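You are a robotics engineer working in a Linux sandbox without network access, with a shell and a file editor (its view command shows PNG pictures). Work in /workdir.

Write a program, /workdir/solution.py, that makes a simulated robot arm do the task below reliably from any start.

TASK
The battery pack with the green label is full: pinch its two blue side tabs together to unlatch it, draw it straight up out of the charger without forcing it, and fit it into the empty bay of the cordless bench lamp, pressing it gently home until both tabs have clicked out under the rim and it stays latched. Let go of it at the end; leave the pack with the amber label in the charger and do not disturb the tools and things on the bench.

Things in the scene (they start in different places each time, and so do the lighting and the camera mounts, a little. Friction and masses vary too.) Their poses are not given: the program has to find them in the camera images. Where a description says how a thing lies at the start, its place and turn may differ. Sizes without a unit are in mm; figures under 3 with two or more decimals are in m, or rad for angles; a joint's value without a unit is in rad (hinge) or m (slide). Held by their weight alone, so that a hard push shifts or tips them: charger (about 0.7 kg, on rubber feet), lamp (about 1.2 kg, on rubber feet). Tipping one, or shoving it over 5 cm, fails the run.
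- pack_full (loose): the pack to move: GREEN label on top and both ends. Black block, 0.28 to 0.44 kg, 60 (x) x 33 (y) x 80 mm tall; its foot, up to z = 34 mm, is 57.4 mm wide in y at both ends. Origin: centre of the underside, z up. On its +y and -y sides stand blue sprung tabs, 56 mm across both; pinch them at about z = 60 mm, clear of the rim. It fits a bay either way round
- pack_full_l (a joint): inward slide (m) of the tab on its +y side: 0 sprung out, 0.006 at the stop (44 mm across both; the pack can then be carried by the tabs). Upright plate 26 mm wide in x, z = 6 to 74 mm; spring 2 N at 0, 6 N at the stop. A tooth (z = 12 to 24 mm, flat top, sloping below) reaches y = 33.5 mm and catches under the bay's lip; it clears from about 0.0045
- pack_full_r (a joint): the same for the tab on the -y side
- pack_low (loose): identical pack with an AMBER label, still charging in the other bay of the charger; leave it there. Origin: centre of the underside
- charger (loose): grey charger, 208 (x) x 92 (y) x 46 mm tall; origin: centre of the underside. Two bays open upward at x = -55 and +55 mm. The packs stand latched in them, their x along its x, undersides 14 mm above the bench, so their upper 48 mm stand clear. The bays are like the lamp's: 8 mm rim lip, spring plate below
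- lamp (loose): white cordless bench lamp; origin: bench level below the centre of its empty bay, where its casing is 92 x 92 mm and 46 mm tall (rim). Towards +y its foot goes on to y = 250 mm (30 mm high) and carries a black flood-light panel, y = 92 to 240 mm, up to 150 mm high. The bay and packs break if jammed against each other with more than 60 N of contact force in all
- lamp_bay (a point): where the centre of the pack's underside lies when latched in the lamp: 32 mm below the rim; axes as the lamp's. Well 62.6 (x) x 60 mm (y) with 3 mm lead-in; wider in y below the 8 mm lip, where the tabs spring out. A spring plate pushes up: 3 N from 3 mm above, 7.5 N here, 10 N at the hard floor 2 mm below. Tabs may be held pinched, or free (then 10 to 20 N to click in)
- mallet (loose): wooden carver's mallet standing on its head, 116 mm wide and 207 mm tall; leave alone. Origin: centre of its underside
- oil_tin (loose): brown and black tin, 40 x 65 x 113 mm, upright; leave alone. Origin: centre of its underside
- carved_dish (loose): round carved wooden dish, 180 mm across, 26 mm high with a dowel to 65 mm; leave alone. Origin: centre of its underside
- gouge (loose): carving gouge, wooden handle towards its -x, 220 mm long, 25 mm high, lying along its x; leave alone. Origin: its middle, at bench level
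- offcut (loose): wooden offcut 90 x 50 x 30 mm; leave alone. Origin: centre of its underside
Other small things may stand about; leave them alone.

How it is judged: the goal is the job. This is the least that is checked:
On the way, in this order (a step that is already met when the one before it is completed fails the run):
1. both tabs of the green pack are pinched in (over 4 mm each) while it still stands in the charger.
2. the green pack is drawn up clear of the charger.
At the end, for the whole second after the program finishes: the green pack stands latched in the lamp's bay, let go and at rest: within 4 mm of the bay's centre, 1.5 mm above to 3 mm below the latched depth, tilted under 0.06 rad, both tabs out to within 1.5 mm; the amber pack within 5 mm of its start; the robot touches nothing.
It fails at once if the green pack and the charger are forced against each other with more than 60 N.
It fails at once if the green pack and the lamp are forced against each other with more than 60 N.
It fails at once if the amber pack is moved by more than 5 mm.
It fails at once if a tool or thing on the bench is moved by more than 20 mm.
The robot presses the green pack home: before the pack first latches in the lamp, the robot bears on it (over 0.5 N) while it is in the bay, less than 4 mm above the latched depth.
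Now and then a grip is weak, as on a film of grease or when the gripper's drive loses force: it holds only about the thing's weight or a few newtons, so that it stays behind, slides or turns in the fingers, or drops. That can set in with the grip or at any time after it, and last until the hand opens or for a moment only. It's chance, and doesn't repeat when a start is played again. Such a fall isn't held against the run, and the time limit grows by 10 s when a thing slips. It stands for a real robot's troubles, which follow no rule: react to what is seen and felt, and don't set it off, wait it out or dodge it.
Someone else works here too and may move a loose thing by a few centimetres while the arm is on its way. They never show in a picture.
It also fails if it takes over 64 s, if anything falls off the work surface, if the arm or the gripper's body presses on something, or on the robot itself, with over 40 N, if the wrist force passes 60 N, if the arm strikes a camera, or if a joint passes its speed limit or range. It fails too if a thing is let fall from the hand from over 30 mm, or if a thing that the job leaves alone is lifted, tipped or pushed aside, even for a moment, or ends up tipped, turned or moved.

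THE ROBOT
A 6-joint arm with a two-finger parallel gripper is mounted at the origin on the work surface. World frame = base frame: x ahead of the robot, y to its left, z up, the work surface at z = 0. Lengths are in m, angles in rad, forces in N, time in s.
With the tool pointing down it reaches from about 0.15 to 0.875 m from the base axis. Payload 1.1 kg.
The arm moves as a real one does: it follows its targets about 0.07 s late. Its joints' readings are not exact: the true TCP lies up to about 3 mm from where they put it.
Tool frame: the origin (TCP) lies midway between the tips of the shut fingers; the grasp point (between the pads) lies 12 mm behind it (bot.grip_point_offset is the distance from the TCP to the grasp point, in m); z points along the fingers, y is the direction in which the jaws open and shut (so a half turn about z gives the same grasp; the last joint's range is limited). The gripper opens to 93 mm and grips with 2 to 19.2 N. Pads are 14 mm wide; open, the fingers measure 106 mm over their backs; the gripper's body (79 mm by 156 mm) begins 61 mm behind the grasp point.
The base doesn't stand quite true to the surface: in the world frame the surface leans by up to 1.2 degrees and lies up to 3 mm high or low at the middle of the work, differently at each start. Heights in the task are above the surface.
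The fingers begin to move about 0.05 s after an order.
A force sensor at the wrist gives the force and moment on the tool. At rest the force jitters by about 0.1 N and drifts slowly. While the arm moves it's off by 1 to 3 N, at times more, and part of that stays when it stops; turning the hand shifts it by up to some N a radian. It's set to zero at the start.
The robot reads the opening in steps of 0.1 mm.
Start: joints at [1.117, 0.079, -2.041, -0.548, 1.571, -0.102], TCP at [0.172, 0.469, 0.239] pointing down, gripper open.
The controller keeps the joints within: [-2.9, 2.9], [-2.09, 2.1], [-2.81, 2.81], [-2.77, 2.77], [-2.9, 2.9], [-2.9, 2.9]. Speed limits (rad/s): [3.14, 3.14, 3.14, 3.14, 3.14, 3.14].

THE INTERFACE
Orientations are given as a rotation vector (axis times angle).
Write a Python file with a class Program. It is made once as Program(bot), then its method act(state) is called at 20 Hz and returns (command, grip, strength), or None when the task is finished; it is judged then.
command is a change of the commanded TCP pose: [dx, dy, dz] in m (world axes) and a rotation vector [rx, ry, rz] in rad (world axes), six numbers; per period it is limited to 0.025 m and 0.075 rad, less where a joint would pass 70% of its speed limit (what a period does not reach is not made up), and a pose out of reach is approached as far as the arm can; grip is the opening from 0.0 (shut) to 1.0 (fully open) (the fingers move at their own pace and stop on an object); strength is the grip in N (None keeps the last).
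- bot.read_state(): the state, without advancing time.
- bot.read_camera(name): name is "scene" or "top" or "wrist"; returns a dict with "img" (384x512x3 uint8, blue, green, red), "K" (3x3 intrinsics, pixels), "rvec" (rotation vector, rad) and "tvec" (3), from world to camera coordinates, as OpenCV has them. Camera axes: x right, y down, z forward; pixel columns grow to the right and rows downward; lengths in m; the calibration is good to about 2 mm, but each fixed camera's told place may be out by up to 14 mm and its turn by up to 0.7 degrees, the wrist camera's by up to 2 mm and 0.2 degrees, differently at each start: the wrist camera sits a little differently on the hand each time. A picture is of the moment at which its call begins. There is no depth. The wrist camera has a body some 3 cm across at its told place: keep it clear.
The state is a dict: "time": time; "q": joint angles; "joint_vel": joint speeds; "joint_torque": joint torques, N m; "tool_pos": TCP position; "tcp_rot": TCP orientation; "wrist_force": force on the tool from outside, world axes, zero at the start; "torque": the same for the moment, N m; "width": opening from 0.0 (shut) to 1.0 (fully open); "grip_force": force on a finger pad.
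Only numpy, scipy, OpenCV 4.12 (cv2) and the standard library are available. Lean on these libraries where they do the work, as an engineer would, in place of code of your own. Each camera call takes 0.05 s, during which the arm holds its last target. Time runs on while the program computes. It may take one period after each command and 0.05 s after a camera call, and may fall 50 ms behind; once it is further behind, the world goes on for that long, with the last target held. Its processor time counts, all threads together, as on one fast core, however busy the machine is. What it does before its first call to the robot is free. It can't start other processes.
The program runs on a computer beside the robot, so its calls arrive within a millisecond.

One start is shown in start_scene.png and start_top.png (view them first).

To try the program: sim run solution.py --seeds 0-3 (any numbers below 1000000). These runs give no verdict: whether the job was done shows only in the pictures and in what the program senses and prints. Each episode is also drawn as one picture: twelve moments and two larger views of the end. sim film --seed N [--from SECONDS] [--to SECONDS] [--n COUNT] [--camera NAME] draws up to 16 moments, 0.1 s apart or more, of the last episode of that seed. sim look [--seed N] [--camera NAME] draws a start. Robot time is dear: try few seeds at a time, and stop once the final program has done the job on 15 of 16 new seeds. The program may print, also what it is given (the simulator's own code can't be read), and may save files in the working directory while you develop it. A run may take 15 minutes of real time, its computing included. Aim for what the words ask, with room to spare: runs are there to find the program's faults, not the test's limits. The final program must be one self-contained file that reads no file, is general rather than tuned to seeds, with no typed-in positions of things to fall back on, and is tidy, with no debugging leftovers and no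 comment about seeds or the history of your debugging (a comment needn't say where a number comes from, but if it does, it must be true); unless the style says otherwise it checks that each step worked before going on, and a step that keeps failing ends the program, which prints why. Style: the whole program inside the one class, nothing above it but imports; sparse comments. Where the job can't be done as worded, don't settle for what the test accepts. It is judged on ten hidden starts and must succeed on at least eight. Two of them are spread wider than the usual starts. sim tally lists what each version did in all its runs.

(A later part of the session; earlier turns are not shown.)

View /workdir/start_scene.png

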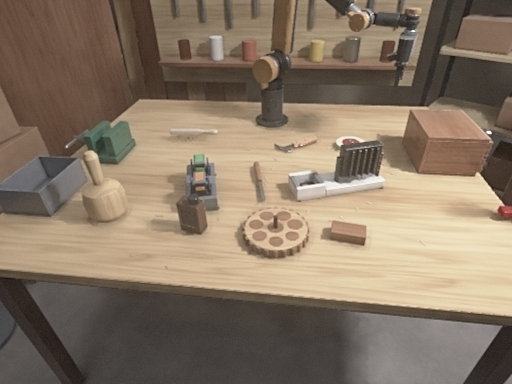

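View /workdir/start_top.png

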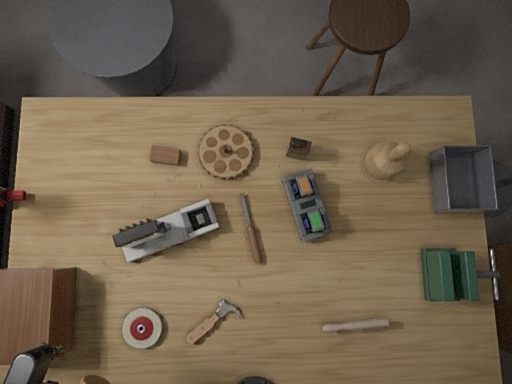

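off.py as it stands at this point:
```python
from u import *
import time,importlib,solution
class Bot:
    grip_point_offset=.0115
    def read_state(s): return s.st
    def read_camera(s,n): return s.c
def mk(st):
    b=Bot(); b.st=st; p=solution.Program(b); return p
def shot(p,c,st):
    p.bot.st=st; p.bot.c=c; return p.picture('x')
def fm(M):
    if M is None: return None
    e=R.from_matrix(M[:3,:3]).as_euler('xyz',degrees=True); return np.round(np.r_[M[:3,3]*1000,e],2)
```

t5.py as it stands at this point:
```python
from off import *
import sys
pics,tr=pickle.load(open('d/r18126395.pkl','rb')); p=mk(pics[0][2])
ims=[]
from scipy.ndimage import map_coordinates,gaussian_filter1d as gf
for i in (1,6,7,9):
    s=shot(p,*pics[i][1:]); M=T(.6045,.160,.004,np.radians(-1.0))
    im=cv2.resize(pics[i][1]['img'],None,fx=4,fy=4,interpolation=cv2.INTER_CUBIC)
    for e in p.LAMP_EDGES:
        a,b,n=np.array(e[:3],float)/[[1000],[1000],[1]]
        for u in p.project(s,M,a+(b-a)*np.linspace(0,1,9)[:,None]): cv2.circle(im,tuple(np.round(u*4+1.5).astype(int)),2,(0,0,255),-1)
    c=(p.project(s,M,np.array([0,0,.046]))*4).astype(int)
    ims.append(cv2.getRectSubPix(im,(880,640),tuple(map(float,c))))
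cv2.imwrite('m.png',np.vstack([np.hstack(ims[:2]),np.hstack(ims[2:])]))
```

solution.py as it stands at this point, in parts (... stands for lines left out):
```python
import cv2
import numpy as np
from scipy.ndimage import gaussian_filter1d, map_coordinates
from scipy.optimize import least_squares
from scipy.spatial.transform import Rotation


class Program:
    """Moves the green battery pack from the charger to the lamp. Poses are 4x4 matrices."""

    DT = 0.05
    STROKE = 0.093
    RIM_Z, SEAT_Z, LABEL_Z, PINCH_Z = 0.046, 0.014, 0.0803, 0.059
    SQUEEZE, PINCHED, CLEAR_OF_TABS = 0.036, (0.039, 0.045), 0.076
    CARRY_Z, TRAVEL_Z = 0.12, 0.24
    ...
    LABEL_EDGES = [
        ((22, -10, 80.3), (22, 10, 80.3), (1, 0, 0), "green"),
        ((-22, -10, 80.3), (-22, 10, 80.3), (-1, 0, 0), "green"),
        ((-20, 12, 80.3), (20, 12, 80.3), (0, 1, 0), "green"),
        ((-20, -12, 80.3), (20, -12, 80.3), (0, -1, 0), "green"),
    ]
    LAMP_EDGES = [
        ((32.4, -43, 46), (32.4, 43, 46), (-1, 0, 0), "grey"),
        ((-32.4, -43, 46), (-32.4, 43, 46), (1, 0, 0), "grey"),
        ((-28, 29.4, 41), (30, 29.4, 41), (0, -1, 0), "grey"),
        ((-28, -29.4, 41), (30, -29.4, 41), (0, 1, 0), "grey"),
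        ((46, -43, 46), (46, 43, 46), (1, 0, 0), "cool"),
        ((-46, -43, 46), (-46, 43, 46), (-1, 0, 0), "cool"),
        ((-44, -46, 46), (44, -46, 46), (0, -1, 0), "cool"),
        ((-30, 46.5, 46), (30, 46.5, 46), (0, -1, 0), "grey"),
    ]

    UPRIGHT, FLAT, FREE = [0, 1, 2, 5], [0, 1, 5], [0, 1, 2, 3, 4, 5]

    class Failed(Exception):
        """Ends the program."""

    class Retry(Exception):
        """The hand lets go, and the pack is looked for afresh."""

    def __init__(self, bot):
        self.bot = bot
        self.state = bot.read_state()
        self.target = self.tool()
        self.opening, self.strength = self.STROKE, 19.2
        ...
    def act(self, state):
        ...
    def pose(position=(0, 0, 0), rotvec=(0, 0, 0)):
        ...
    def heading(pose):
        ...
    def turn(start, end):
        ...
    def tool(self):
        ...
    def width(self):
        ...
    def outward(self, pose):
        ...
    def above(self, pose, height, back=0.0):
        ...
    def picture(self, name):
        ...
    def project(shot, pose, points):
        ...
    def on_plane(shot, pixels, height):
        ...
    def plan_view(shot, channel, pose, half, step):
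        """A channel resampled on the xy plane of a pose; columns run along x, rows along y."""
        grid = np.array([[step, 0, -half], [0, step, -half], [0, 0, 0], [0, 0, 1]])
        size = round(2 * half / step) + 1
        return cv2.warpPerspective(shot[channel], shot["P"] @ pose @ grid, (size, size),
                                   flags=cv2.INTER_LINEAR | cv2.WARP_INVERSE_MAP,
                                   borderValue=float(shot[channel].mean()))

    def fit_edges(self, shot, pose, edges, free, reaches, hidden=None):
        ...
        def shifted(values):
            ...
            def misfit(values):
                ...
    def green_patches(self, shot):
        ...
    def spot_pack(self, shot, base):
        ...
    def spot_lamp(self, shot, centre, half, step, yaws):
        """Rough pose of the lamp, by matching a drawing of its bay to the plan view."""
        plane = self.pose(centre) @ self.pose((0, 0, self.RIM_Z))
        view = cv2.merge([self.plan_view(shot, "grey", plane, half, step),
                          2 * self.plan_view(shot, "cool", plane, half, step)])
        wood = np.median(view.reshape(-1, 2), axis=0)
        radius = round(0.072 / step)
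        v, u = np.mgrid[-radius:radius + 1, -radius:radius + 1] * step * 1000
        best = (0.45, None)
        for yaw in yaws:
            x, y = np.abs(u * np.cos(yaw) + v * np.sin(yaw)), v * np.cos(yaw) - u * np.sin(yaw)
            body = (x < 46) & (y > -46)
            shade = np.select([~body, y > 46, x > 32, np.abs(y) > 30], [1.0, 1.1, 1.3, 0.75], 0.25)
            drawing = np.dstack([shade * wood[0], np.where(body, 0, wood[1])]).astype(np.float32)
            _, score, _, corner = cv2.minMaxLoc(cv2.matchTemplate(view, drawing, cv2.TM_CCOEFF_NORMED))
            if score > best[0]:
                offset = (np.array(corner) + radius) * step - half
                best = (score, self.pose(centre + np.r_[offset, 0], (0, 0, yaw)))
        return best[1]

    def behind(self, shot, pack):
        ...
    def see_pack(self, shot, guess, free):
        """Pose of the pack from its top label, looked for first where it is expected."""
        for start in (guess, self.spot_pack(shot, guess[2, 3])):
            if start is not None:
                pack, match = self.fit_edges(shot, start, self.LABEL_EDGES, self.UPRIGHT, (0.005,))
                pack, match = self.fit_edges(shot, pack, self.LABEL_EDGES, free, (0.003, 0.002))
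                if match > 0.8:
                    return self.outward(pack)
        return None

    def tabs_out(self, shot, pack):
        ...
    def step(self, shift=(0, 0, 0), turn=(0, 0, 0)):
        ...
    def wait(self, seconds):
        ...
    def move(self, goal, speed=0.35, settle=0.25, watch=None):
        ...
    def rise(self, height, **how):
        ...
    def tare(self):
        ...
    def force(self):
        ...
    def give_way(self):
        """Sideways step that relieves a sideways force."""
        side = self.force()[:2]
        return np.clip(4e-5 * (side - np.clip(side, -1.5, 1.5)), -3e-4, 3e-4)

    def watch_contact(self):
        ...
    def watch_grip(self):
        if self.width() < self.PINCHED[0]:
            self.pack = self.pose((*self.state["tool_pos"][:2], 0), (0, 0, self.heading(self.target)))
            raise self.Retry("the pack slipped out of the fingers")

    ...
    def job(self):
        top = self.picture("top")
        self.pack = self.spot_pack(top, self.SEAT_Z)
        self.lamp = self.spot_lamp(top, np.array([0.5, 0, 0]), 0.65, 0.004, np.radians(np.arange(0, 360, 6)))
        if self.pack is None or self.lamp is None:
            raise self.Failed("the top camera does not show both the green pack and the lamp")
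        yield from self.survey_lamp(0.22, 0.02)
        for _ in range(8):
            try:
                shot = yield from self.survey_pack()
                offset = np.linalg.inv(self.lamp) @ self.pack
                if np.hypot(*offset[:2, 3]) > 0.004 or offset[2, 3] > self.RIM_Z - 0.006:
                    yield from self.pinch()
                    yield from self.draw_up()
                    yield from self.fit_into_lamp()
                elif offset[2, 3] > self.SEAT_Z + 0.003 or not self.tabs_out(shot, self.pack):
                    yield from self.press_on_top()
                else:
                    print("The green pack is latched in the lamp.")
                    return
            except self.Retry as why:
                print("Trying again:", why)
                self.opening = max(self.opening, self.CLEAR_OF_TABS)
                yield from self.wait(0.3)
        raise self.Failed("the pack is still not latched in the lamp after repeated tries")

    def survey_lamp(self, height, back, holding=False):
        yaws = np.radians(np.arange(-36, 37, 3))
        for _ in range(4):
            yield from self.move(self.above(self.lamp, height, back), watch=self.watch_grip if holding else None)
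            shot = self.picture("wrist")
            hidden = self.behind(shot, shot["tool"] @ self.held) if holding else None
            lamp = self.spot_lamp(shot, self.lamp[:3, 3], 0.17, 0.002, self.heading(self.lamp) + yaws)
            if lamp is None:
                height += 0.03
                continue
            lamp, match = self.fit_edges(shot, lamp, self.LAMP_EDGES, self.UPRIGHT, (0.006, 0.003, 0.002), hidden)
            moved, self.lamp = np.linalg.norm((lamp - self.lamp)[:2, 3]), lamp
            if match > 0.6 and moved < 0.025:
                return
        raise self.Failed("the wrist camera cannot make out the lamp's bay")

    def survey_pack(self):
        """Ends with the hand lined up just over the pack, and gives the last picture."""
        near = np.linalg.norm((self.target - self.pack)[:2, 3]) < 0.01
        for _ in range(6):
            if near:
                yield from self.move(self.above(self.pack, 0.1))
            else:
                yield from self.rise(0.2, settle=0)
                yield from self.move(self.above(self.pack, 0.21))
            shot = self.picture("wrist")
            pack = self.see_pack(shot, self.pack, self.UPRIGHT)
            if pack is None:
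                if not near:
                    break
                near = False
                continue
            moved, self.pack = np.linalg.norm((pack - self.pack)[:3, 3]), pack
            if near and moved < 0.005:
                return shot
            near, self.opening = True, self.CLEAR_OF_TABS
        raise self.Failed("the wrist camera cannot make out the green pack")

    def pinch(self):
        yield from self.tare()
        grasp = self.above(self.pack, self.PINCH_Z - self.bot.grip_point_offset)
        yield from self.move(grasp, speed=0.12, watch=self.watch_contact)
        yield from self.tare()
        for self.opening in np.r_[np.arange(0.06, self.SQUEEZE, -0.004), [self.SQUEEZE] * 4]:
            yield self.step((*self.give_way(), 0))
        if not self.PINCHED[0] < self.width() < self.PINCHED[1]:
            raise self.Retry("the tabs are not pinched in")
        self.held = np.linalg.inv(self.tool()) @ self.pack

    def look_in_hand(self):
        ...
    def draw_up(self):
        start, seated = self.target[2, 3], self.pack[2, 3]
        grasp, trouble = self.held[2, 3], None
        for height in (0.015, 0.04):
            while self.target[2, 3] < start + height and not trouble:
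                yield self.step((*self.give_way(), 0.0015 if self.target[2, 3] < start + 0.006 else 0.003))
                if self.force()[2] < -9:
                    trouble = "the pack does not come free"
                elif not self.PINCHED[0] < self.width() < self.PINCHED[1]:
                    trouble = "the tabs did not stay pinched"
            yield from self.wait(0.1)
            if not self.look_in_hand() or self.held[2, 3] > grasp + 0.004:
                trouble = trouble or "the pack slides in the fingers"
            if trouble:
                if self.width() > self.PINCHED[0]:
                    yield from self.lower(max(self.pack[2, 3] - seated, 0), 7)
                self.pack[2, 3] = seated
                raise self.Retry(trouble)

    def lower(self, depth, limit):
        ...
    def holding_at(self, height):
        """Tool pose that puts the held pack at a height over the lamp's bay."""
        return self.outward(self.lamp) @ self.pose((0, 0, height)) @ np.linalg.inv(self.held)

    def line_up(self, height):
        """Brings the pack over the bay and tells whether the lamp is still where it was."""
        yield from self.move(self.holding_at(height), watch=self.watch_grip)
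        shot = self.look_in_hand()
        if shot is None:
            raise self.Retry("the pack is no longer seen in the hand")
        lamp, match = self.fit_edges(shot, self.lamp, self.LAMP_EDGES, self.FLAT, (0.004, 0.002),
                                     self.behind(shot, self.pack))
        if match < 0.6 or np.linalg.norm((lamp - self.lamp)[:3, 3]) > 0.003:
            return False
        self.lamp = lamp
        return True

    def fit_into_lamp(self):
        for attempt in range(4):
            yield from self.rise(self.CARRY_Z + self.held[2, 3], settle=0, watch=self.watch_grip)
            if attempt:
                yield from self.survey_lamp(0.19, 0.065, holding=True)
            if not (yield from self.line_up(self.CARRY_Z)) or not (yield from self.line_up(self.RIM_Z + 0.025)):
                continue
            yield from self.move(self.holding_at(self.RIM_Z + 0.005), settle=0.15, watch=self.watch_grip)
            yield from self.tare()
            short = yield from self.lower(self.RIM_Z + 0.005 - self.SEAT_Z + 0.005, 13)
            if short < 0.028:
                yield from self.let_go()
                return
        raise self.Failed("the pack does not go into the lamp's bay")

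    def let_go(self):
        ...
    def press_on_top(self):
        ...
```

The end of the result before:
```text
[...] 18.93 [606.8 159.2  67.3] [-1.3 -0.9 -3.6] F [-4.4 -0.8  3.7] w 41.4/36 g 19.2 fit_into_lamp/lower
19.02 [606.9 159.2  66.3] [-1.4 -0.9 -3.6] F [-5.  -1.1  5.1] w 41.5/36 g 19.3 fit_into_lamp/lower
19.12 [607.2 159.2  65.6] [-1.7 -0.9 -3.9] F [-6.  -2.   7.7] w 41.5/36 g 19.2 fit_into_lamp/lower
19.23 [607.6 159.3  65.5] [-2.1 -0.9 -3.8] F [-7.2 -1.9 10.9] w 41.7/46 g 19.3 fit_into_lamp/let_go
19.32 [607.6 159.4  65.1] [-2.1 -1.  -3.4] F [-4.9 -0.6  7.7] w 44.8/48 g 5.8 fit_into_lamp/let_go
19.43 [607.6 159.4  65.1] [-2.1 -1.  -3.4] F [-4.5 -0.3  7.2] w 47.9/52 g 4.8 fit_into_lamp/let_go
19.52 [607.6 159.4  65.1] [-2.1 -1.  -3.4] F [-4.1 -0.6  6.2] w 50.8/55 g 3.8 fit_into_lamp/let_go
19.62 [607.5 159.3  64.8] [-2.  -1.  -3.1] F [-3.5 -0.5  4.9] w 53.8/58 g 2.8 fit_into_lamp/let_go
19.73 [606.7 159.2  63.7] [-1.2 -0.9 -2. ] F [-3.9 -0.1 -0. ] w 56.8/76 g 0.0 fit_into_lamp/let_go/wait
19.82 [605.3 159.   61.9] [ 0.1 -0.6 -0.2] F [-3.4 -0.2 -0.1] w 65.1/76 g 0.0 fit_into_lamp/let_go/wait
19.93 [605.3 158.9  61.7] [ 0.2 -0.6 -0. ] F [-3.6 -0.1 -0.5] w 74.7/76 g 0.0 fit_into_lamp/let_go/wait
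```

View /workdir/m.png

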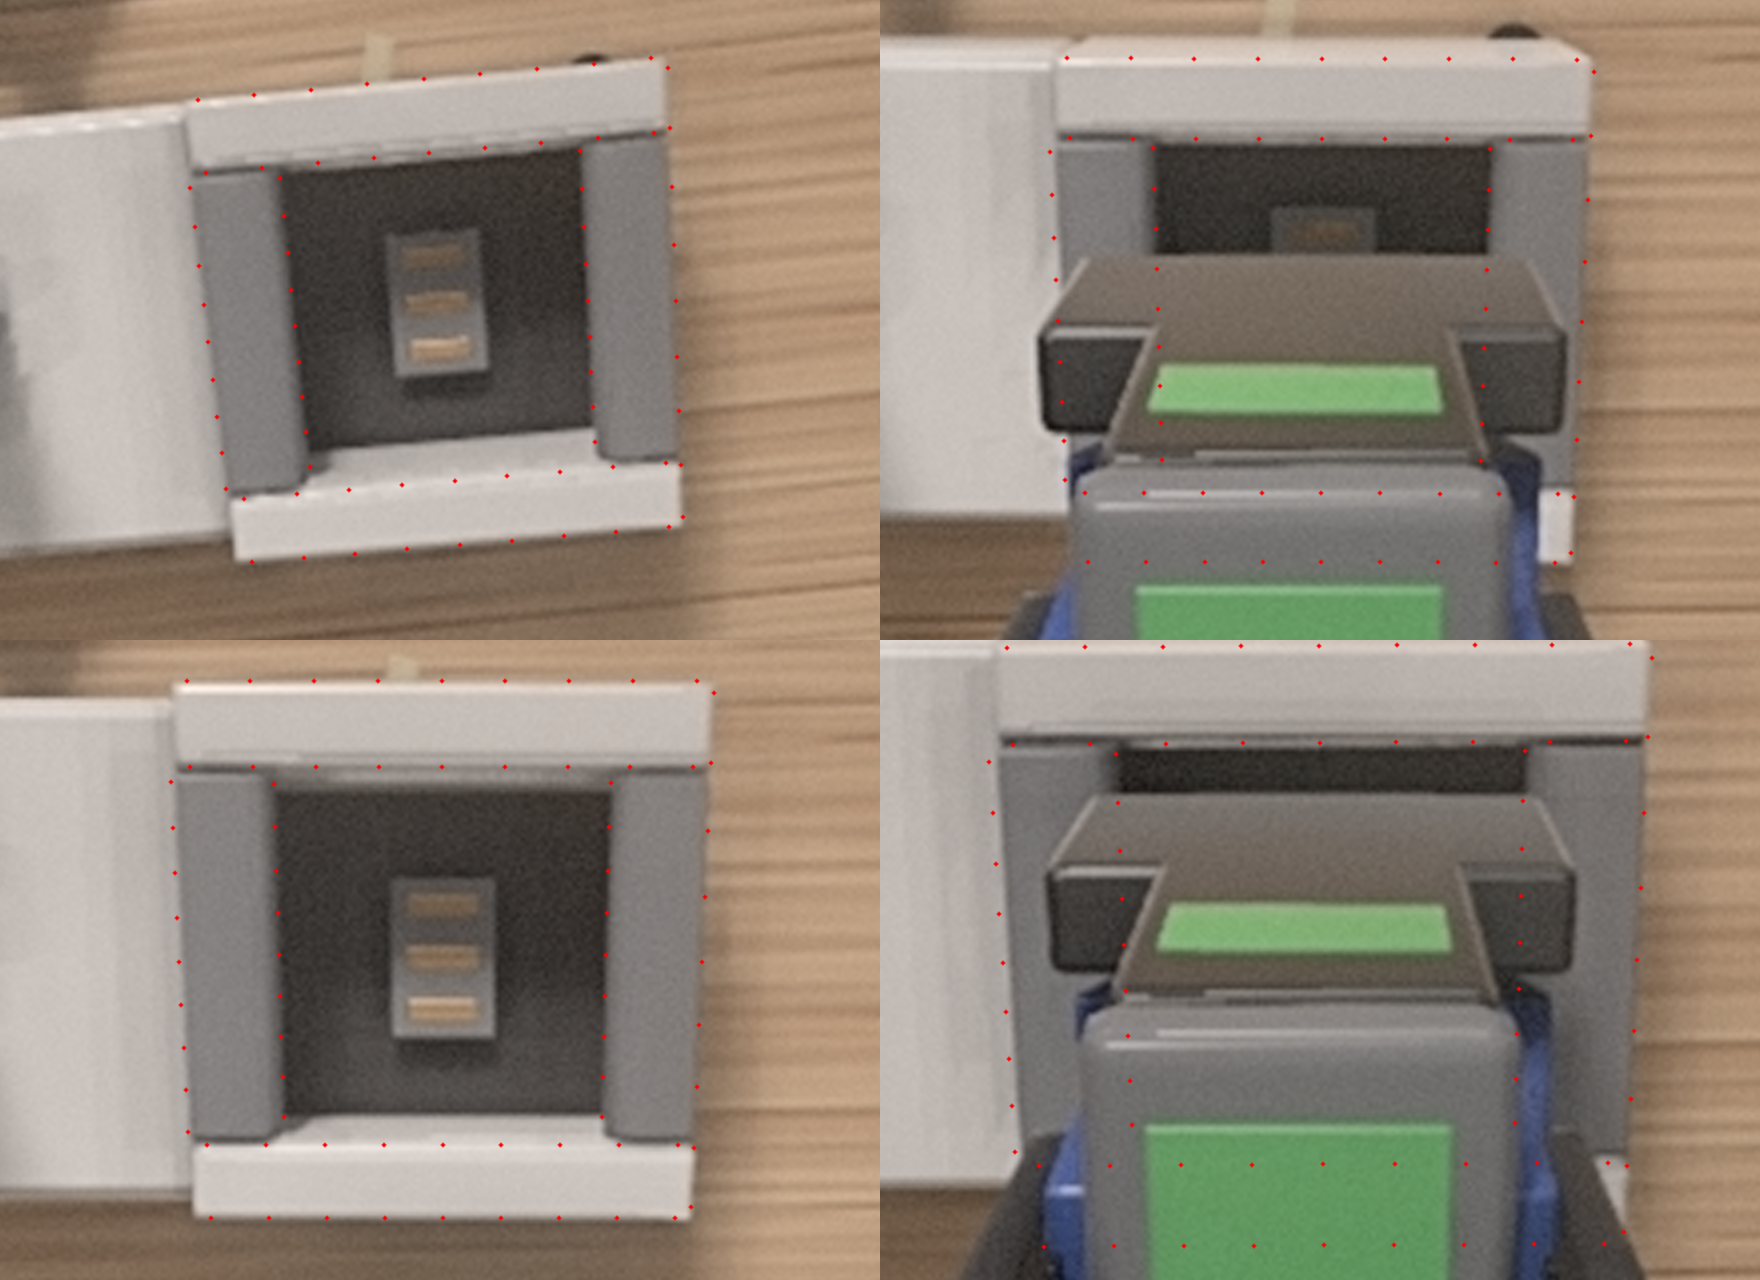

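```bash
cd /workdir; cat > solution.py <<'E'
import cv2
import numpy as np
from scipy.ndimage import gaussian_filter1d, map_coordinates
from scipy.optimize import least_squares
from scipy.spatial.transform import Rotation


class Program:
    """Moves the green battery pack from the charger to the lamp. Poses are 4x4 matrices."""

    DT = 0.05
    STROKE, GRIP = 0.093, 19.2
    RIM_Z, SEAT_Z = 0.046, 0.014
    LABEL_Z, PINCH_Z = 0.0803, 0.059
    CLEAR_OF_TABS, SQUEEZE = 0.076, 0.036
    EMPTY, PINCHED = 0.039, 0.045
    CARRY_Z, TRAVEL_Z = 0.12, 0.22
    FLAT, UPRIGHT, FREE = [0, 1, 5], [0, 1, 2, 5], [0, 1, 2, 3, 4, 5]

    # Edges, mm: two ends, the direction in which a colour channel falls, and that channel.
    LABEL_EDGES = [
        ((22, -10, 80.3), (22, 10, 80.3), (1, 0, 0), "green"),
        ((-22, -10, 80.3), (-22, 10, 80.3), (-1, 0, 0), "green"),
        ((-20, 12, 80.3), (20, 12, 80.3), (0, 1, 0), "green"),
        ((-20, -12, 80.3), (20, -12, 80.3), (0, -1, 0), "green"),
    ]
    LAMP_EDGES = [
        ((32.4, -43, 46), (32.4, 43, 46), (-1, 0, 0), "grey"),
        ((-32.4, -43, 46), (-32.4, 43, 46), (1, 0, 0), "grey"),
        ((-28, 29.4, 41), (30, 29.4, 41), (0, -1, 0), "grey"),
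        ((-28, -29.4, 41), (30, -29.4, 41), (0, 1, 0), "grey"),
        ((46, -43, 46), (46, 43, 46), (1, 0, 0), "cool"),
        ((-46, -43, 46), (-46, 43, 46), (-1, 0, 0), "cool"),
        ((-44, -46, 46), (44, -46, 46), (0, -1, 0), "cool"),
        ((-30, 46.5, 46), (30, 46.5, 46), (0, -1, 0), "grey"),
    ]
    # Half of the pack's faces, mm (a half turn gives the rest): two corners, normal, colour.
    GREEN, BLUE, BLACK = range(3)
    PACK_FACES = [
        ((0, -12, 80), (22, 12, 80), (0, 0, 1), GREEN),
        ((30, -13, 48), (30, 13, 64), (1, 0, 0), GREEN),
        ((-13, 28, 6), (13, 28, 74), (0, 1, 0), BLUE),
        ((-13, 24, 74), (13, 28, 74), (0, 0, 1), BLUE),
        ((13, 24, 34), (13, 28, 74), (1, 0, 0), BLUE),
        ((13, -28, 34), (13, -24, 74), (1, 0, 0), BLUE),
        ((22, -16, 80), (30, 16, 80), (0, 0, 1), BLACK),
        ((30, -28, 0), (30, 28, 34), (1, 0, 0), BLACK),
        ((30, -16, 34), (30, 16, 48), (1, 0, 0), BLACK),
        ((30, -16, 64), (30, 16, 80), (1, 0, 0), BLACK),
        ((16, 16, 34), (30, 16, 80), (0, 1, 0), BLACK),
        ((16, -16, 34), (30, -16, 80), (0, -1, 0), BLACK),
        ((16, 28, 0), (30, 28, 34), (0, 1, 0), BLACK),
        ((16, -28, 0), (30, -28, 34), (0, -1, 0), BLACK),
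    ]
    PACK_BOX = np.array([(x, y, z) for x in (-0.031, 0.031) for y in (-0.03, 0.03) for z in (0, 0.08)])

    class Failed(Exception):
        """Ends the program."""

    class Retry(Exception):
        """The hand lets go, and the pack is looked for afresh."""

    def __init__(self, bot):
        self.bot = bot
        self.state = bot.read_state()
        self.target = self.tool()
        self.opening = self.STROKE
        self.zero = np.zeros(3)
        self.top_view = self.lamp = self.pack = self.held = None
        self.dropped = False
        self.steps = self.job()

    def act(self, state):
        self.state = state
        try:
            return next(self.steps, None)
        except self.Failed as why:
            print("Stopped:", why)
            return None

    # ---- geometry ----

    @staticmethod
    def pose(position=(0, 0, 0), rotvec=(0, 0, 0)):
        matrix = np.eye(4)
        matrix[:3, :3] = Rotation.from_rotvec(np.ravel(rotvec).astype(float)).as_matrix()
        matrix[:3, 3] = np.ravel(position)
        return matrix

    @staticmethod
    def heading(pose):
        return np.arctan2(pose[1, 0], pose[0, 0])

    @staticmethod
    def tilt(pose):
        return np.arccos(np.clip(pose[2, 2], -1, 1))

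    @staticmethod
    def turn(start, end):
        return Rotation.from_matrix(end[:3, :3] @ start[:3, :3].T).as_rotvec()

    def levelled(self, pack):
        pinch = (pack @ (0, 0, self.PINCH_Z, 1))[:3]
        return self.pose(pinch - (0, 0, self.PINCH_Z), (0, 0, self.heading(pack)))

    def facing(self, pose):
        """The pose or its half turn, whichever suits the last joint's range and the hand's present turn."""
        wanted = pose[:2, 3] / np.linalg.norm(pose[:2, 3]) + 0.5 * self.target[:2, 0]
        return pose if pose[:2, 0] @ wanted >= 0 else pose @ self.pose(rotvec=(0, 0, np.pi))

    def above(self, pose, height, back=0.0):
        """Tool pose pointing down a thing's z, with the jaws along its y."""
        return self.facing(pose) @ self.pose((-back, 0, height), (np.pi, 0, 0))

    # ---- vision ----

    def picture(self, name):
        self.state = self.bot.read_state()
        camera = self.bot.read_camera(name)
        blue, green, red = cv2.split(camera["img"].astype(np.float32))
        view = self.pose(camera["tvec"], camera["rvec"])
        return {"P": camera["K"] @ view[:3], "eye": np.linalg.inv(view)[:3, 3], "tool": self.tool(),
                "grey": (blue + green + red) / 3, "cool": blue - red,
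                "green": green - np.maximum(red, blue), "blue": blue - np.maximum(red, green)}

    @staticmethod
    def project(shot, pose, points):
        matrix = shot["P"] @ pose
        image = points @ matrix[:, :3].T + matrix[:, 3]
        return image[..., :2] / image[..., 2:]

    @staticmethod
    def on_plane(shot, pixels, height):
        homography = shot["P"] @ np.array([[1, 0, 0], [0, 1, 0], [0, 0, height], [0, 0, 1]])
        pixels = np.asarray(pixels, float).reshape(-1, 1, 2)
        return cv2.perspectiveTransform(pixels, np.linalg.inv(homography))[:, 0]

    @staticmethod
    def plan_view(shot, channel, pose, half, step):
        """A channel resampled on the xy plane of a pose; columns run along x, rows along y."""
        grid = np.array([[step, 0, -half], [0, step, -half], [0, 0, 0], [0, 0, 1]])
        size = round(2 * half / step) + 1
        return cv2.warpPerspective(shot[channel], shot["P"] @ pose @ grid, (size, size),
                                   flags=cv2.INTER_LINEAR | cv2.WARP_INVERSE_MAP,
                                   borderValue=float(shot[channel].mean()))

    @staticmethod
    def patches(mask, least):
        outlines, _ = cv2.findContours(mask.astype(np.uint8), cv2.RETR_EXTERNAL, cv2.CHAIN_APPROX_NONE)
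        return [outline for outline in outlines if cv2.contourArea(outline) > least]

    def fit_edges(self, shot, pose, edges, free, reaches, hidden=None):
        """Refines the free ones of (x, y, z, rx, ry, rz), and tells how well the edges then match (0 to 1)."""
        pieces, samples = 8, 41
        ends = np.array([edge[:2] for edge in edges], float) / 1000
        along = np.linspace(0, 1, pieces * 4)[None, :, None]
        points = (ends[:, :1] + along * (ends[:, 1:] - ends[:, :1])).reshape(-1, 4, 3)
        normals = np.repeat([edge[2] for edge in edges], pieces, 0)
        channels = np.repeat([edge[3] for edge in edges], pieces)
        rows, columns = shot["grey"].shape
        pivot = points.mean((0, 1))

        def shifted(values):
            change = np.zeros(6)
            change[free] = values
            centre = pose[:3, :3] @ pivot + pose[:3, 3]
            return self.pose(centre + change[:3], change[3:]) @ self.pose(-centre) @ pose

        for reach in reaches:
            offsets = np.linspace(-reach, reach, samples)
            pixels = self.project(shot, pose, points[:, :, None] + offsets[:, None] * normals[:, None, None])
            visible = ((pixels > 0) & (pixels < (columns - 1, rows - 1))).all((1, 2, 3))
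            if hidden is not None:
                visible &= ~map_coordinates(hidden, pixels.T[::-1], order=0).T.any((1, 2))
            profiles = np.zeros((len(points), samples))
            for channel in set(channels):
                chosen = channels == channel
                profiles[chosen] = map_coordinates(shot[channel], pixels[chosen].T[::-1], order=1).T.mean(1)
            span = np.median(np.linalg.norm(pixels[:, 0, 0] - pixels[:, 0, -1], axis=1))
            fall = -gaussian_filter1d(profiles, 0.8 * samples / span, order=1, mode="nearest") * samples / span
            peak = fall[:, 1:-1].argmax(1) + 1
            before, top, after = (fall[np.arange(len(fall)), peak + k] for k in (-1, 0, 1))
            between = np.clip(0.5 * (after - before) / np.maximum(2 * top - before - after, 1e-6), -1, 1)
            shift = offsets[peak] + between * (offsets[1] - offsets[0])
            good = visible & (top > 2.0)
            if good.sum() < 10:
                return pose, 0.0
            found = self.project(shot, pose, points.mean(1) + shift[:, None] * normals)[good]

            def misfit(values):
                first, last = np.moveaxis(self.project(shot, shifted(values), points[good][:, [0, -1]]), 1, 0)
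                line, off = last - first, found - first
                return (line[:, 0] * off[:, 1] - line[:, 1] * off[:, 0]) / np.linalg.norm(line, axis=1)

            result = least_squares(misfit, np.zeros(len(free)), loss="cauchy", f_scale=span / 16,
                                   x_scale="jac", max_nfev=12)
            pose = shifted(result.x)
        fits = np.abs(result.fun) < span / 4
        return pose, min(fits[way[good]].sum() / max(way[good].sum(), way[visible].sum() / 2, 4)
                         for way in (normals[:, 0] != 0, normals[:, 1] != 0))

    def spot_pack(self, shot, base):
        """Rough pose of a pack standing at a known height, from a green patch of its label's size."""
        best, best_error = None, 0.7
        for outline in self.patches(shot["green"] > np.maximum(0.2 * shot["grey"], 18), 15):
            flat = self.on_plane(shot, outline, base + self.LABEL_Z) * 1000
            centre, size, angle = cv2.minAreaRect(flat.astype(np.float32))
            error = np.abs(np.log((np.sort(size) + 1) / (24, 44))).sum()
            if error < best_error:
                yaw = np.radians(angle + 90 * (size[1] > size[0]))
                best, best_error = self.pose((*np.divide(centre, 1000), base), (0, 0, yaw)), error
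        return best

    def see_pack(self, shot, guess):
        """Pose of the pack from its top label, looked for first where it is expected."""
        for pack in (guess, self.spot_pack(shot, guess[2, 3])):
            if pack is None:
                continue
            pack, _ = self.fit_edges(shot, pack, self.LABEL_EDGES, self.UPRIGHT, (0.006,))
            pack, match = self.fit_edges(shot, pack, self.LABEL_EDGES, self.FREE, (0.004, 0.002))
            if match > 0.8 and abs(pack[2, 3] - guess[2, 3]) < 0.04 and self.tilt(pack) < 0.9:
                return pack if pack[:3, 0] @ guess[:3, 0] > 0 else pack @ self.pose(rotvec=(0, 0, np.pi))
        return None

    def tabs_out(self, shot, pack):
        blue = self.plan_view(shot, "blue", pack @ self.pose((0, 0, 0.074)), 0.035, 0.00025)[:, 100:180].mean(1)
        y = np.linspace(-0.035, 0.035, len(blue))
        return all(blue[side].max() > 8 and np.abs(y[side & (blue > blue[side].max() / 2)]).max() > 0.0261
                   for side in (y < 0, y > 0))

    def hidden_by(self, shot, pack):
        hull = cv2.convexHull(self.project(shot, pack, self.PACK_BOX).astype(np.int32))
        return cv2.fillConvexPoly(np.zeros(shot["grey"].shape, np.uint8), hull, 1)

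    def spot_lamp(self, shot, centre, half, step, yaws):
        """Rough pose of the lamp, by matching a drawing of its bay to the plan view."""
        plane = self.pose(centre + (0, 0, self.RIM_Z))
        view = cv2.merge([self.plan_view(shot, "grey", plane, half, step),
                          2 * self.plan_view(shot, "cool", plane, half, step)])
        bench = np.median(view.reshape(-1, 2), axis=0)
        radius = round(0.072 / step)
        v, u = np.mgrid[-radius:radius + 1, -radius:radius + 1] * step * 1000
        best, best_score = None, 0.45
        for yaw in yaws:
            x, y = np.abs(u * np.cos(yaw) + v * np.sin(yaw)), v * np.cos(yaw) - u * np.sin(yaw)
            body = (x < 46) & (y > -46)
            shade = np.select([~body, y > 46, x > 32, np.abs(y) > 30], [1.0, 1.1, 1.3, 0.75], 0.25)
            drawing = np.dstack([shade * bench[0], np.where(body, 0, bench[1])]).astype(np.float32)
            _, score, _, corner = cv2.minMaxLoc(cv2.matchTemplate(view, drawing, cv2.TM_CCOEFF_NORMED))
            if score > best_score:
                offset = (np.array(corner) + radius) * step - half
                best, best_score = self.pose(centre + (*offset, 0), (0, 0, yaw)), score
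        return best

    def pack_surface(self):
        """Points about 4 mm apart on the pack, with their normals and colours."""
        rows = []
        for first, last, normal, colour in self.PACK_FACES:
            counts = np.maximum(np.round(np.subtract(last, first) / 4), 1).astype(int)
            points = first + (np.array(list(np.ndindex(*counts))) + 0.5) / counts * np.subtract(last, first)
            for half_turn in ((1, 1, 1), (-1, -1, 1)):
                rows += [(*point * half_turn / 1000, *np.multiply(normal, half_turn), colour) for point in points]
        rows = np.array(rows, np.float32)
        return rows[:, :3], rows[:, 3:6], rows[:, 6].astype(int)

    def fallen_guesses(self, shot):
        """Poses in which a green or blue patch is the upper face of a standing or lying pack."""
        green, blue = self.patches(shot["green"] > 15, 80), self.patches(shot["blue"] > 8, 200)
        ways = [(green, (0, 0, 0), (0, 0, 0.08), 0.08), (green, (0, -np.pi / 2, 0), (0.03, 0, 0.056), 0.06),
                (blue, (np.pi / 2, 0, 0), (0, 0.028, 0.04), 0.057)]
        for outlines, rotvec, face, height in ways:
            rest = self.pose(rotvec=rotvec) @ self.pose(np.negative(face))
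            for support in (0, 0.02, self.RIM_Z):
                level = self.lamp[2, 3] + support + height
                yield [self.pose((*self.on_plane(shot, outline, level).mean(0), level), (0, 0, yaw)) @ rest
                       for outline in outlines for yaw in np.radians(np.arange(0, 360, 20))]

    def see_fallen_pack(self, shots):
        """Pose of the pack however it lies: the one whose colours agree best with several pictures."""
        points, normals, colours = self.pack_surface()
        maps = []
        for shot in shots:
            green, blue, warm = (cv2.GaussianBlur(channel, (0, 0), 1.0)
                                 for channel in (shot["green"], shot["blue"], -shot["cool"] / (shot["grey"] + 20)))
            green, blue = np.clip((green - 10) / 10, -1, 1), np.clip((blue - 4) / 5, -1, 1)
            black = np.minimum(np.clip((0.25 - warm) * 3, -0.3, 0.3), -np.maximum(green, blue))
            maps.append(np.pad([2 * green, blue, black], ((0, 0), (1, 1), (1, 1))))

        def agreement(poses):
            poses, total = np.asarray(poses, np.float32), 0
            for shot, votes in zip(shots, maps):
                matrices = shot["P"].astype(np.float32) @ poses
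                u, v, depth = np.moveaxis(matrices[:, :, :3] @ points.T + matrices[:, :, 3:], 1, 0)
                u = np.clip(u / depth + 1.5, 0, votes.shape[2] - 1).astype(int)
                v = np.clip(v / depth + 1.5, 0, votes.shape[1] - 1).astype(int)
                sight = shot["eye"] - (poses @ (0, 0, 0.04, 1))[:, :3]
                sight = np.einsum("ni,nij->nj", sight / np.linalg.norm(sight, axis=1)[:, None], poses[:, :3, :3])
                total = total + (np.maximum(sight @ normals.T, 0) * votes[colours, v, u]).sum(1)
            return total / len(shots)

        def refined(pose, random):
            """Cross-entropy search, turning about the pack's middle."""
            middle = self.pose((0, 0, 0.04))
            mean, spread = np.zeros(6), np.array([0.008] * 3 + [0.25] * 3)
            for _ in range(14):
                tries = mean + spread * random.standard_normal((100, 6))
                changes = np.tile(np.eye(4), (len(tries), 1, 1))
                changes[:, :3, 3], changes[:, :3, :3] = tries[:, :3], Rotation.from_rotvec(tries[:, 3:]).as_matrix()
                best = tries[np.argsort(agreement(pose @ middle @ changes @ np.linalg.inv(middle)))[-12:]]
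                mean, spread = best.mean(0), 0.5 * spread + 0.5 * best.std(0)
            return pose @ middle @ self.pose(mean[:3], mean[3:]) @ np.linalg.inv(middle)

        groups = [sum(group, []) for group in zip(*map(self.fallen_guesses, shots))]
        starts = [group[agreement(group).argmax()] for group in groups if group]
        if not starts:
            return None
        random = np.random.default_rng(0)
        starts = [starts[index] for index in np.argsort(-agreement(starts))[:4]]
        found = [refined(start, random) for start in starts]
        pack = refined(found[agreement(found).argmax()], random)
        self.score = agreement([pack])[0]
        return pack if self.score > 25 else None

    def free_place(self, near):
        """Bare bench within easy reach and close to a point, from the top camera's first picture."""
        half, step = 0.4, 0.004
        plane = self.pose((*near, self.lamp[2, 3]))
        grey, cool = (cv2.GaussianBlur(self.plan_view(self.top_view, channel, plane, half, step), (0, 0), 1.0)
                      for channel in ("grey", "cool"))
        odd = (np.abs(cool / grey - np.median(cool / grey)) > 0.13) | (grey < 0.55 * np.median(grey))
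        room = cv2.distanceTransform(np.pad(~odd[1:-1, 1:-1], 1).astype(np.uint8), cv2.DIST_L2, 5) * step
        offsets = np.arange(len(room)) * step - half
        x, y = np.meshgrid(offsets + near[0], offsets + near[1])
        merit = np.minimum(room, 0.1) - 0.2 * np.hypot(x - near[0], y - near[1])
        merit[np.abs(np.hypot(x, y) - 0.5) > 0.14] = -np.inf
        return np.array([x.flat[merit.argmax()], y.flat[merit.argmax()]])

    # ---- motion and touch ----

    def tool(self):
        return self.pose(self.state["tool_pos"], self.state["tcp_rot"])

    def width(self):
        return self.state["width"] * self.STROKE

    def force(self):
        return self.state["wrist_force"] - self.zero

    def step(self, shift=(0, 0, 0), turn=(0, 0, 0)):
        self.target[:3, :3] = Rotation.from_rotvec(turn).as_matrix() @ self.target[:3, :3]
        self.target[:3, 3] += shift
        return np.r_[shift, turn], self.opening / self.STROKE, self.GRIP

    def wait(self, seconds):
        for _ in range(round(seconds / self.DT)):
            yield self.step()

    def tare(self):
        forces = []
        for _ in range(3):
            yield self.step()
            forces.append(self.state["wrist_force"])
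        self.zero = np.mean(forces, axis=0)

    def move(self, goal, speed=0.35, settle=0.25, watch=None):
        shift, turn = goal[:3, 3] - self.target[:3, 3], self.turn(self.target, goal)
        distance = np.linalg.norm(shift)
        seconds = max(1.57 * distance / speed, 1.57 * np.linalg.norm(turn), 2 * np.sqrt(distance), 0.1)
        shares = -np.diff(np.cos(np.linspace(0, np.pi, int(seconds / self.DT) + 2))) / 2
        for share in np.r_[shares, np.zeros(round(settle / self.DT))]:
            yield self.step(share * shift, share * turn)
            if watch:
                watch()

    def rise(self, height, watch=None):
        if height > self.target[2, 3] + 0.005:
            yield from self.move(self.pose((0, 0, height - self.target[2, 3])) @ self.target, settle=0, watch=watch)

    def give_way(self):
        """Sideways step that relieves a sideways force."""
        side = self.force()[:2]
        return np.clip(4e-5 * (side - np.clip(side, -1.5, 1.5)), -3e-4, 3e-4)

    def lower(self, depth, limit):
        """Takes the held pack down until it meets a force, and tells how far short it stopped."""
        bottom = self.state["tool_pos"][2] - depth
        while (left := self.state["tool_pos"][2] - bottom) > 0.0005 and self.force()[2] < limit:
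            yield self.step((*self.give_way(), -0.0012 if left > 0.009 else -0.0005))
            self.watch_grip()
        return left

    def reach_in(self, grasp):
        """Brings the open fingers round the pack, or backs out if they touch something."""
        def watch():
            if np.linalg.norm(self.force()) > 8:
                raise self.Retry("the hand met something on its way to the pack")

        start = self.target.copy()
        yield from self.tare()
        try:
            yield from self.move(grasp, speed=0.08, watch=watch)
        except self.Retry:
            yield from self.move(start, settle=0)
            raise
        yield from self.tare()

    def watch_grip(self):
        if self.width() < self.EMPTY:
            self.lose_pack("the pack slipped out of the fingers")

    def lose_pack(self, why):
        self.pack, self.dropped = self.tool() @ self.held, True
        raise self.Retry(why)

    # ---- the job ----

    def job(self):
        self.top_view = self.picture("top")
        self.pack = self.spot_pack(self.top_view, self.SEAT_Z)
        self.lamp = self.spot_lamp(self.top_view, np.array([0.5, 0, 0]), 0.65, 0.004,
                                   np.radians(np.arange(0, 360, 6)))
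        if self.pack is None or self.lamp is None:
            raise self.Failed("the top camera does not show both the green pack and the lamp")
        yield from self.survey_lamp(self.TRAVEL_Z, 0.02)
        for _ in range(8):
            try:
                if self.dropped:
                    yield from self.search_for_pack()
                    if self.tilt(self.pack) > 0.7:
                        yield from self.stand_up()
                shot = yield from self.survey_pack()
                x, y, z = (np.linalg.inv(self.lamp) @ self.pack)[:3, 3]
                if np.hypot(x, y) > 0.007 or z > self.RIM_Z - 0.008 or self.tilt(self.pack) > 0.07:
                    yield from self.pinch()
                    yield from self.draw_up()
                    yield from self.fit_into_lamp()
                elif z > self.SEAT_Z + 0.004 or not self.tabs_out(shot, self.pack):
                    yield from self.press_on_top()
                else:
                    print("The green pack is latched in the lamp.")
                    return
            except self.Retry as why:
                print("Trying again:", why)
                self.opening = max(self.opening, self.CLEAR_OF_TABS)
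                yield from self.wait(0.3)
        raise self.Failed("the pack is still not latched in the lamp after repeated tries")

    def survey_lamp(self, height, back, holding=False):
        yaws = np.radians(np.arange(-36, 37, 3))
        for _ in range(4):
            yield from self.move(self.above(self.lamp, height, back), watch=self.watch_grip if holding else None)
            shot = self.picture("wrist")
            hidden = self.hidden_by(shot, shot["tool"] @ self.held) if holding else None
            lamp = self.spot_lamp(shot, self.lamp[:3, 3], 0.17, 0.002, self.heading(self.lamp) + yaws)
            if lamp is None:
                height += 0.04
                continue
            lamp, match = self.fit_edges(shot, lamp, self.LAMP_EDGES, self.UPRIGHT, (0.006, 0.003, 0.002), hidden)
            moved, self.lamp = np.linalg.norm((lamp - self.lamp)[:2, 3]), lamp
            if match > 0.6 and moved < 0.025:
                return
        raise self.Failed("the wrist camera cannot make out the lamp's bay")

    def survey_pack(self):
        """Ends with the hand lined up just over the pack, and gives the last picture."""
        near = np.linalg.norm((self.target - self.pack)[:2, 3]) < 0.012
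        for _ in range(6):
            if not near:
                yield from self.rise(self.TRAVEL_Z)
            yield from self.move(self.above(self.pack, 0.1 if near else 0.21))
            shot = self.picture("wrist")
            pack = self.see_pack(shot, self.pack)
            if pack is None:
                if not near:
                    break
                near = False
                continue
            pack = self.facing(self.levelled(pack) if self.tilt(pack) < 0.06 else pack)
            goal, self.pack = self.above(pack, 0.1), pack
            if np.linalg.norm((goal - self.target)[:3, 3]) < 0.005 and np.linalg.norm(self.turn(self.target, goal)) < 0.08:
                return shot
            near, self.opening = True, self.CLEAR_OF_TABS
        self.dropped = True
        raise self.Retry("the pack's top label is not where it was expected")

    def pinch(self):
        yield from self.reach_in(self.above(self.pack, self.PINCH_Z - self.bot.grip_point_offset))
        for opening in np.maximum(0.06 - 0.004 * np.arange(10), self.SQUEEZE):
            self.opening = opening
            yield self.step((*self.give_way(), 0))
        if not self.EMPTY < self.width() < self.PINCHED:
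            raise self.Retry("the tabs are not pinched in")
        self.held = np.linalg.inv(self.tool()) @ self.pack

    def look_in_hand(self):
        """Measures how the pack sits in the fingers; gives the picture, or None if it is not seen."""
        shot = self.picture("wrist")
        pack = self.see_pack(shot, shot["tool"] @ self.held)
        if pack is None:
            return None
        self.pack, self.held = pack, np.linalg.inv(shot["tool"]) @ pack
        return shot

    def draw_up(self):
        start, seated, grasp = self.target[2, 3], self.pack.copy(), self.held[2, 3]
        trouble = None
        for height in (0.015, 0.04):
            while self.target[2, 3] < start + height and not trouble:
                yield self.step((*self.give_way(), 0.0015 if self.target[2, 3] < start + 0.006 else 0.003))
                if self.force()[2] < -9:
                    trouble = "the pack does not come free"
                elif not self.EMPTY < self.width() < self.PINCHED:
                    trouble = "the tabs did not stay pinched"
            yield from self.wait(0.1)
            if not self.look_in_hand() or self.held[2, 3] > grasp + 0.005:
                trouble = trouble or "the pack slides in the fingers"
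            if trouble:
                if self.width() > self.EMPTY:
                    yield from self.lower((self.tool() @ self.held - seated)[2, 3], 6)
                self.pack = seated
                raise self.Retry(trouble)

    def holding_at(self, height):
        """Tool pose that puts the held pack at a height over the lamp's bay."""
        return self.facing(self.lamp) @ self.pose((0, 0, height)) @ np.linalg.inv(self.held)

    def line_up(self, height):
        """Brings the pack over the bay and tells whether the lamp is still where it was."""
        yield from self.move(self.holding_at(height), watch=self.watch_grip)
        shot = self.look_in_hand()
        if shot is None:
            yield from self.wait(0.2)
            self.watch_grip()
            raise self.Failed("something is in the fingers, but the pack's label cannot be made out")
        lamp, match = self.fit_edges(shot, self.lamp, self.LAMP_EDGES, self.FLAT, (0.004, 0.002),
                                     self.hidden_by(shot, self.pack))
        if match < 0.6 or np.linalg.norm((lamp - self.lamp)[:3, 3]) > 0.003:
            return False
        self.lamp = lamp
        return True

    def fit_into_lamp(self):
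        for attempt in range(4):
            yield from self.rise(self.CARRY_Z + self.held[2, 3], self.watch_grip)
            if attempt:
                yield from self.survey_lamp(0.19, 0.065, holding=True)
            if not (yield from self.line_up(self.CARRY_Z)) or not (yield from self.line_up(self.RIM_Z + 0.025)):
                continue
            yield from self.move(self.holding_at(self.RIM_Z + 0.005), settle=0.15, watch=self.watch_grip)
            yield from self.tare()
            short = yield from self.lower(self.RIM_Z - self.SEAT_Z + 0.01, 13)
            if short < 0.028:
                yield from self.let_tabs_out()
                return
        raise self.Failed("the pack does not go into the lamp's bay")

    def let_tabs_out(self):
        """Eases the fingers open, so that they still hold the pack down as the teeth pass under the lip."""
        for opening in np.arange(0.044, 0.06, 0.0015):
            self.opening = opening
            yield self.step()
        self.opening = self.CLEAR_OF_TABS
        yield from self.wait(0.3)
        self.pack = self.tool() @ self.held

    def press_on_top(self):
        self.opening = 0.0
        yield from self.wait(0.4)
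        yield from self.move(self.above(self.pack, self.LABEL_Z + 0.005))
        yield from self.tare()
        floor = self.lamp[2, 3] + self.SEAT_Z + self.LABEL_Z - 0.002
        while (left := self.state["tool_pos"][2] - floor) > -0.004 and self.force()[2] < (27 if left > 0.001 else 14):
            yield self.step((0, 0, -0.0005))
        self.pack[2, 3] = self.state["tool_pos"][2] - self.LABEL_Z + 0.002
        yield from self.move(self.above(self.pack, 0.1), settle=0)
        self.opening = self.CLEAR_OF_TABS

    def search_for_pack(self):
        self.opening = self.STROKE
        yield from self.rise(0.24)
        centre = (self.pack @ (0, 0, 0.04, 1))[:2]
        for _ in range(3):
            place, shots = self.pose((*centre, 0), (0, 0, np.arctan2(centre[1], centre[0]))), []
            for offset in ((-0.07, -0.12, 0.24), (0.03, 0, 0.24), (-0.07, 0.12, 0.24)):
                yield from self.move(place @ self.pose(offset, (np.pi, 0, 0)))
                shots.append(self.picture("wrist"))
            pack = self.see_fallen_pack(shots)
            if pack is None:
                break
            found = (pack @ (0, 0, 0.04, 1))[:2]
            if np.linalg.norm(found - centre) < 0.1:
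                self.pack, self.dropped = pack, False
                return
            centre = found
        raise self.Failed("the green pack cannot be found")

    def stand_up(self):
        """Takes a lying pack with the hand slanted one way and sets it down with the hand slanted the other."""
        slant, pack = 0.65, self.pack
        if self.tilt(pack) > 2.1:
            raise self.Failed("the pack lies upside down")
        towards_top = pack[:3, 2] * (1, 1, 0) / np.linalg.norm(pack[:2, 2])
        jaws = pack[:3, np.abs(pack[2, :2]).argmin()]
        along = -np.sin(slant) * towards_top - (0, 0, np.cos(slant))
        along = along - (along @ jaws) * jaws
        along /= np.linalg.norm(along)
        grasp = self.pose((pack @ (0, 0, 0.054, 1))[:3] + self.bot.grip_point_offset * along)
        grasp[:3, :3] = np.c_[np.cross(jaws, along), jaws, along]
        grasp = self.facing(grasp)
        ready = grasp @ self.pose((0, 0, -0.07))
        self.opening, self.dropped = 0.086, True
        yield from self.move(self.pose((0, 0, self.TRAVEL_Z - ready[2, 3])) @ ready, settle=0)
        yield from self.move(ready, speed=0.15)
        yield from self.reach_in(grasp)
        self.opening = self.SQUEEZE
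        yield from self.wait(0.6)
        self.held = np.linalg.inv(self.tool()) @ pack
        self.watch_grip()
        yield from self.rise(self.CARRY_Z + 0.04, self.watch_grip)

        place = self.free_place((pack[:2, 3] + self.lamp[:2, 3] * (1, 0)) / 2)
        upright = self.pose(rotvec=np.cross(pack[:3, 2], (0, 0, 1)) * self.tilt(pack) / np.sin(self.tilt(pack)))
        short_of_upright = max(self.tilt(pack) - 2 * slant, 0) / self.tilt(pack)
        goal = self.pose(rotvec=self.turn(np.eye(4), upright) * (1 - short_of_upright)) @ grasp
        goal = self.pose(rotvec=(0, 0, np.arctan2(place[1], place[0]) - self.heading(goal))) @ goal
        corners = np.c_[self.PACK_BOX, np.ones(8)] @ (goal @ self.held).T
        goal[:3, 3] += (*place - corners[:, :2].mean(0), self.lamp[2, 3] + 0.02 - corners[:, 2].min())
        yield from self.move(self.pose((0, 0, self.CARRY_Z - 0.02)) @ goal, settle=0, watch=self.watch_grip)
        yield from self.move(goal, speed=0.2, watch=self.watch_grip)
        yield from self.tare()
        yield from self.lower(0.04, 6)
        self.opening = 0.086
        yield from self.wait(0.6)
        standing = self.tool() @ self.held
        yield from self.move(self.target @ self.pose((0, 0, -0.07)), speed=0.2, settle=0)
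        self.pack = self.pose((*standing[:2, 3], self.lamp[2, 3]), (0, 0, self.heading(standing)))
        self.dropped = False
E
cat > t6.py <<'E'
from off import *
pics,tr=pickle.load(open('d/r18126395.pkl','rb')); p=mk(pics[0][2])
import glob
ims=[]
for f,M in (('d/r18126395.pkl',T(.6045,.160,.004,np.radians(-1.0))),('d/r18123700.pkl',T(.5699,.1735,.0045,np.radians(2.8))),('d/r18123700.pkl',T(.586,.1644,.0041,np.radians(2.8))),('d/r18122671.pkl',T(.5835,.2067,.0028,np.radians(13.7))),('d/r18121576.pkl',T(.4459,.1943,.0063,np.radians(22.4)))):
    pics,tr=pickle.load(open(f,'rb'))
    for i,(n,c,st) in enumerate(pics):
        if st['width']<.5 and np.linalg.norm(st['tool_pos'][:2]-M[:2,3])<.03:
            s=shot(p,c,st); pk=p.see_pack(s,s['tool']@p.pose((0,0,.049),(np.pi,0,0))); h=p.hidden_by(s,pk)
            l,m=p.fit_edges(s,M,p.LAMP_EDGES,p.FLAT,(.004,.002),h)
            bad=[]
            for d in (.008,.015,.03):
              for a in np.arange(0,6.2,.785):
                M2=p.pose((d*np.cos(a),d*np.sin(a),0))@M
                l2,m2=p.fit_edges(s,M2,p.LAMP_EDGES,p.FLAT,(.004,.002),h)
                if np.linalg.norm((l2-M2)[:3,3])<.003: bad.append(round(m2,2))
            print(f,i,fm(l),round(m,2),'false',sorted(bad)[-3:])
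    p.top_view=s=shot(p,*pics[0][1:]); p.lamp=M
    q=p.free_place(np.array([M[0,3],0])); im=pics[0][1]['img'].copy(); cv2.circle(im,tuple(p.project(s,np.eye(4),np.r_[q,0]).astype(int)),15,(0,0,255),2); ims.append(im)
cv2.imwrite('m.png',np.vstack([np.hstack(ims[:2]),np.hstack(ims[3:])]))
E
python3 t6.py
```

View /workdir/m.png

```text
d/r18126395.pkl 6 [605.6  160.09   4.     0.     0.    -1.26] 0.33 false [np.float64(0.4), np.float64(0.4), np.float64(1.0)]
d/r18126395.pkl 8 [605.42 160.24   4.     0.     0.    -1.36] 0.56 false [np.float64(0.62), np.float64(0.77), np.float64(0.92)]
d/r18126395.pkl 9 [604.56 160.04   4.     0.     0.    -1.07] 0.6 false [np.float64(0.62), np.float64(0.71), np.float64(0.75)]
d/r18126395.pkl 11 [605.36 160.07   4.     0.     0.    -1.22] 0.75 false [np.float64(0.5), np.float64(0.77), np.float64(1.0)]
d/r18126395.pkl 12 [604.51 160.13   4.     0.     0.    -1.2 ] 0.6 false [np.float64(0.69), np.float64(0.71), np.float64(0.75)]
d/r18123700.pkl 6 [571.78 175.45   4.5    0.     0.     1.28] 0.56 false [np.float64(0.6), np.float64(0.62), np.float64(0.62)]
d/r18123700.pkl 8 [569.9 173.5   4.5   0.    0.    2.8] 0.0 false [np.float64(0.32), np.float64(0.6), np.float64(0.75)]
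d/r18123700.pkl 9 [569.9 173.5   4.5   0.    0.    2.8] 0.0 false [0.0, np.float64(0.24), np.float64(0.94)]
d/r18123700.pkl 6 [586.44 164.6    4.1    0.     0.     2.78] 0.88 false [np.float64(0.57), np.float64(0.59), np.float64(0.8)]
d/r18123700.pkl 8 [586.29 164.47   4.1    0.     0.     2.94] 1.0 false [np.float64(0.71), np.float64(0.75), np.float64(0.88)]
d/r18123700.pkl 9 [586.3  164.67   4.1    0.     0.     2.93] 1.0 false [np.float64(0.71), np.float64(0.88), np.float64(0.94)]
d/r18122671.pkl 7 [583.01 206.31   2.8    0.     0.    13.79] 1.0 false [np.float64(0.25), np.float64(0.25), np.float64(0.53)]
d/r18122671.pkl 8 [583.31 206.16   2.8    0.     0.    13.85] 1.0 false [np.float64(0.27), np.float64(0.6), np.float64(0.94)]
d/r18121576.pkl 6 [445.88 194.03   6.3    0.     0.    22.23] 1.0 false [np.float64(0.17), np.float64(0.33), np.float64(0.36)]
d/r18121576.pkl 7 [446.02 194.1    6.3    0.     0.    22.65] 0.6 false [0.0, 0.0, np.float64(0.15)]
```

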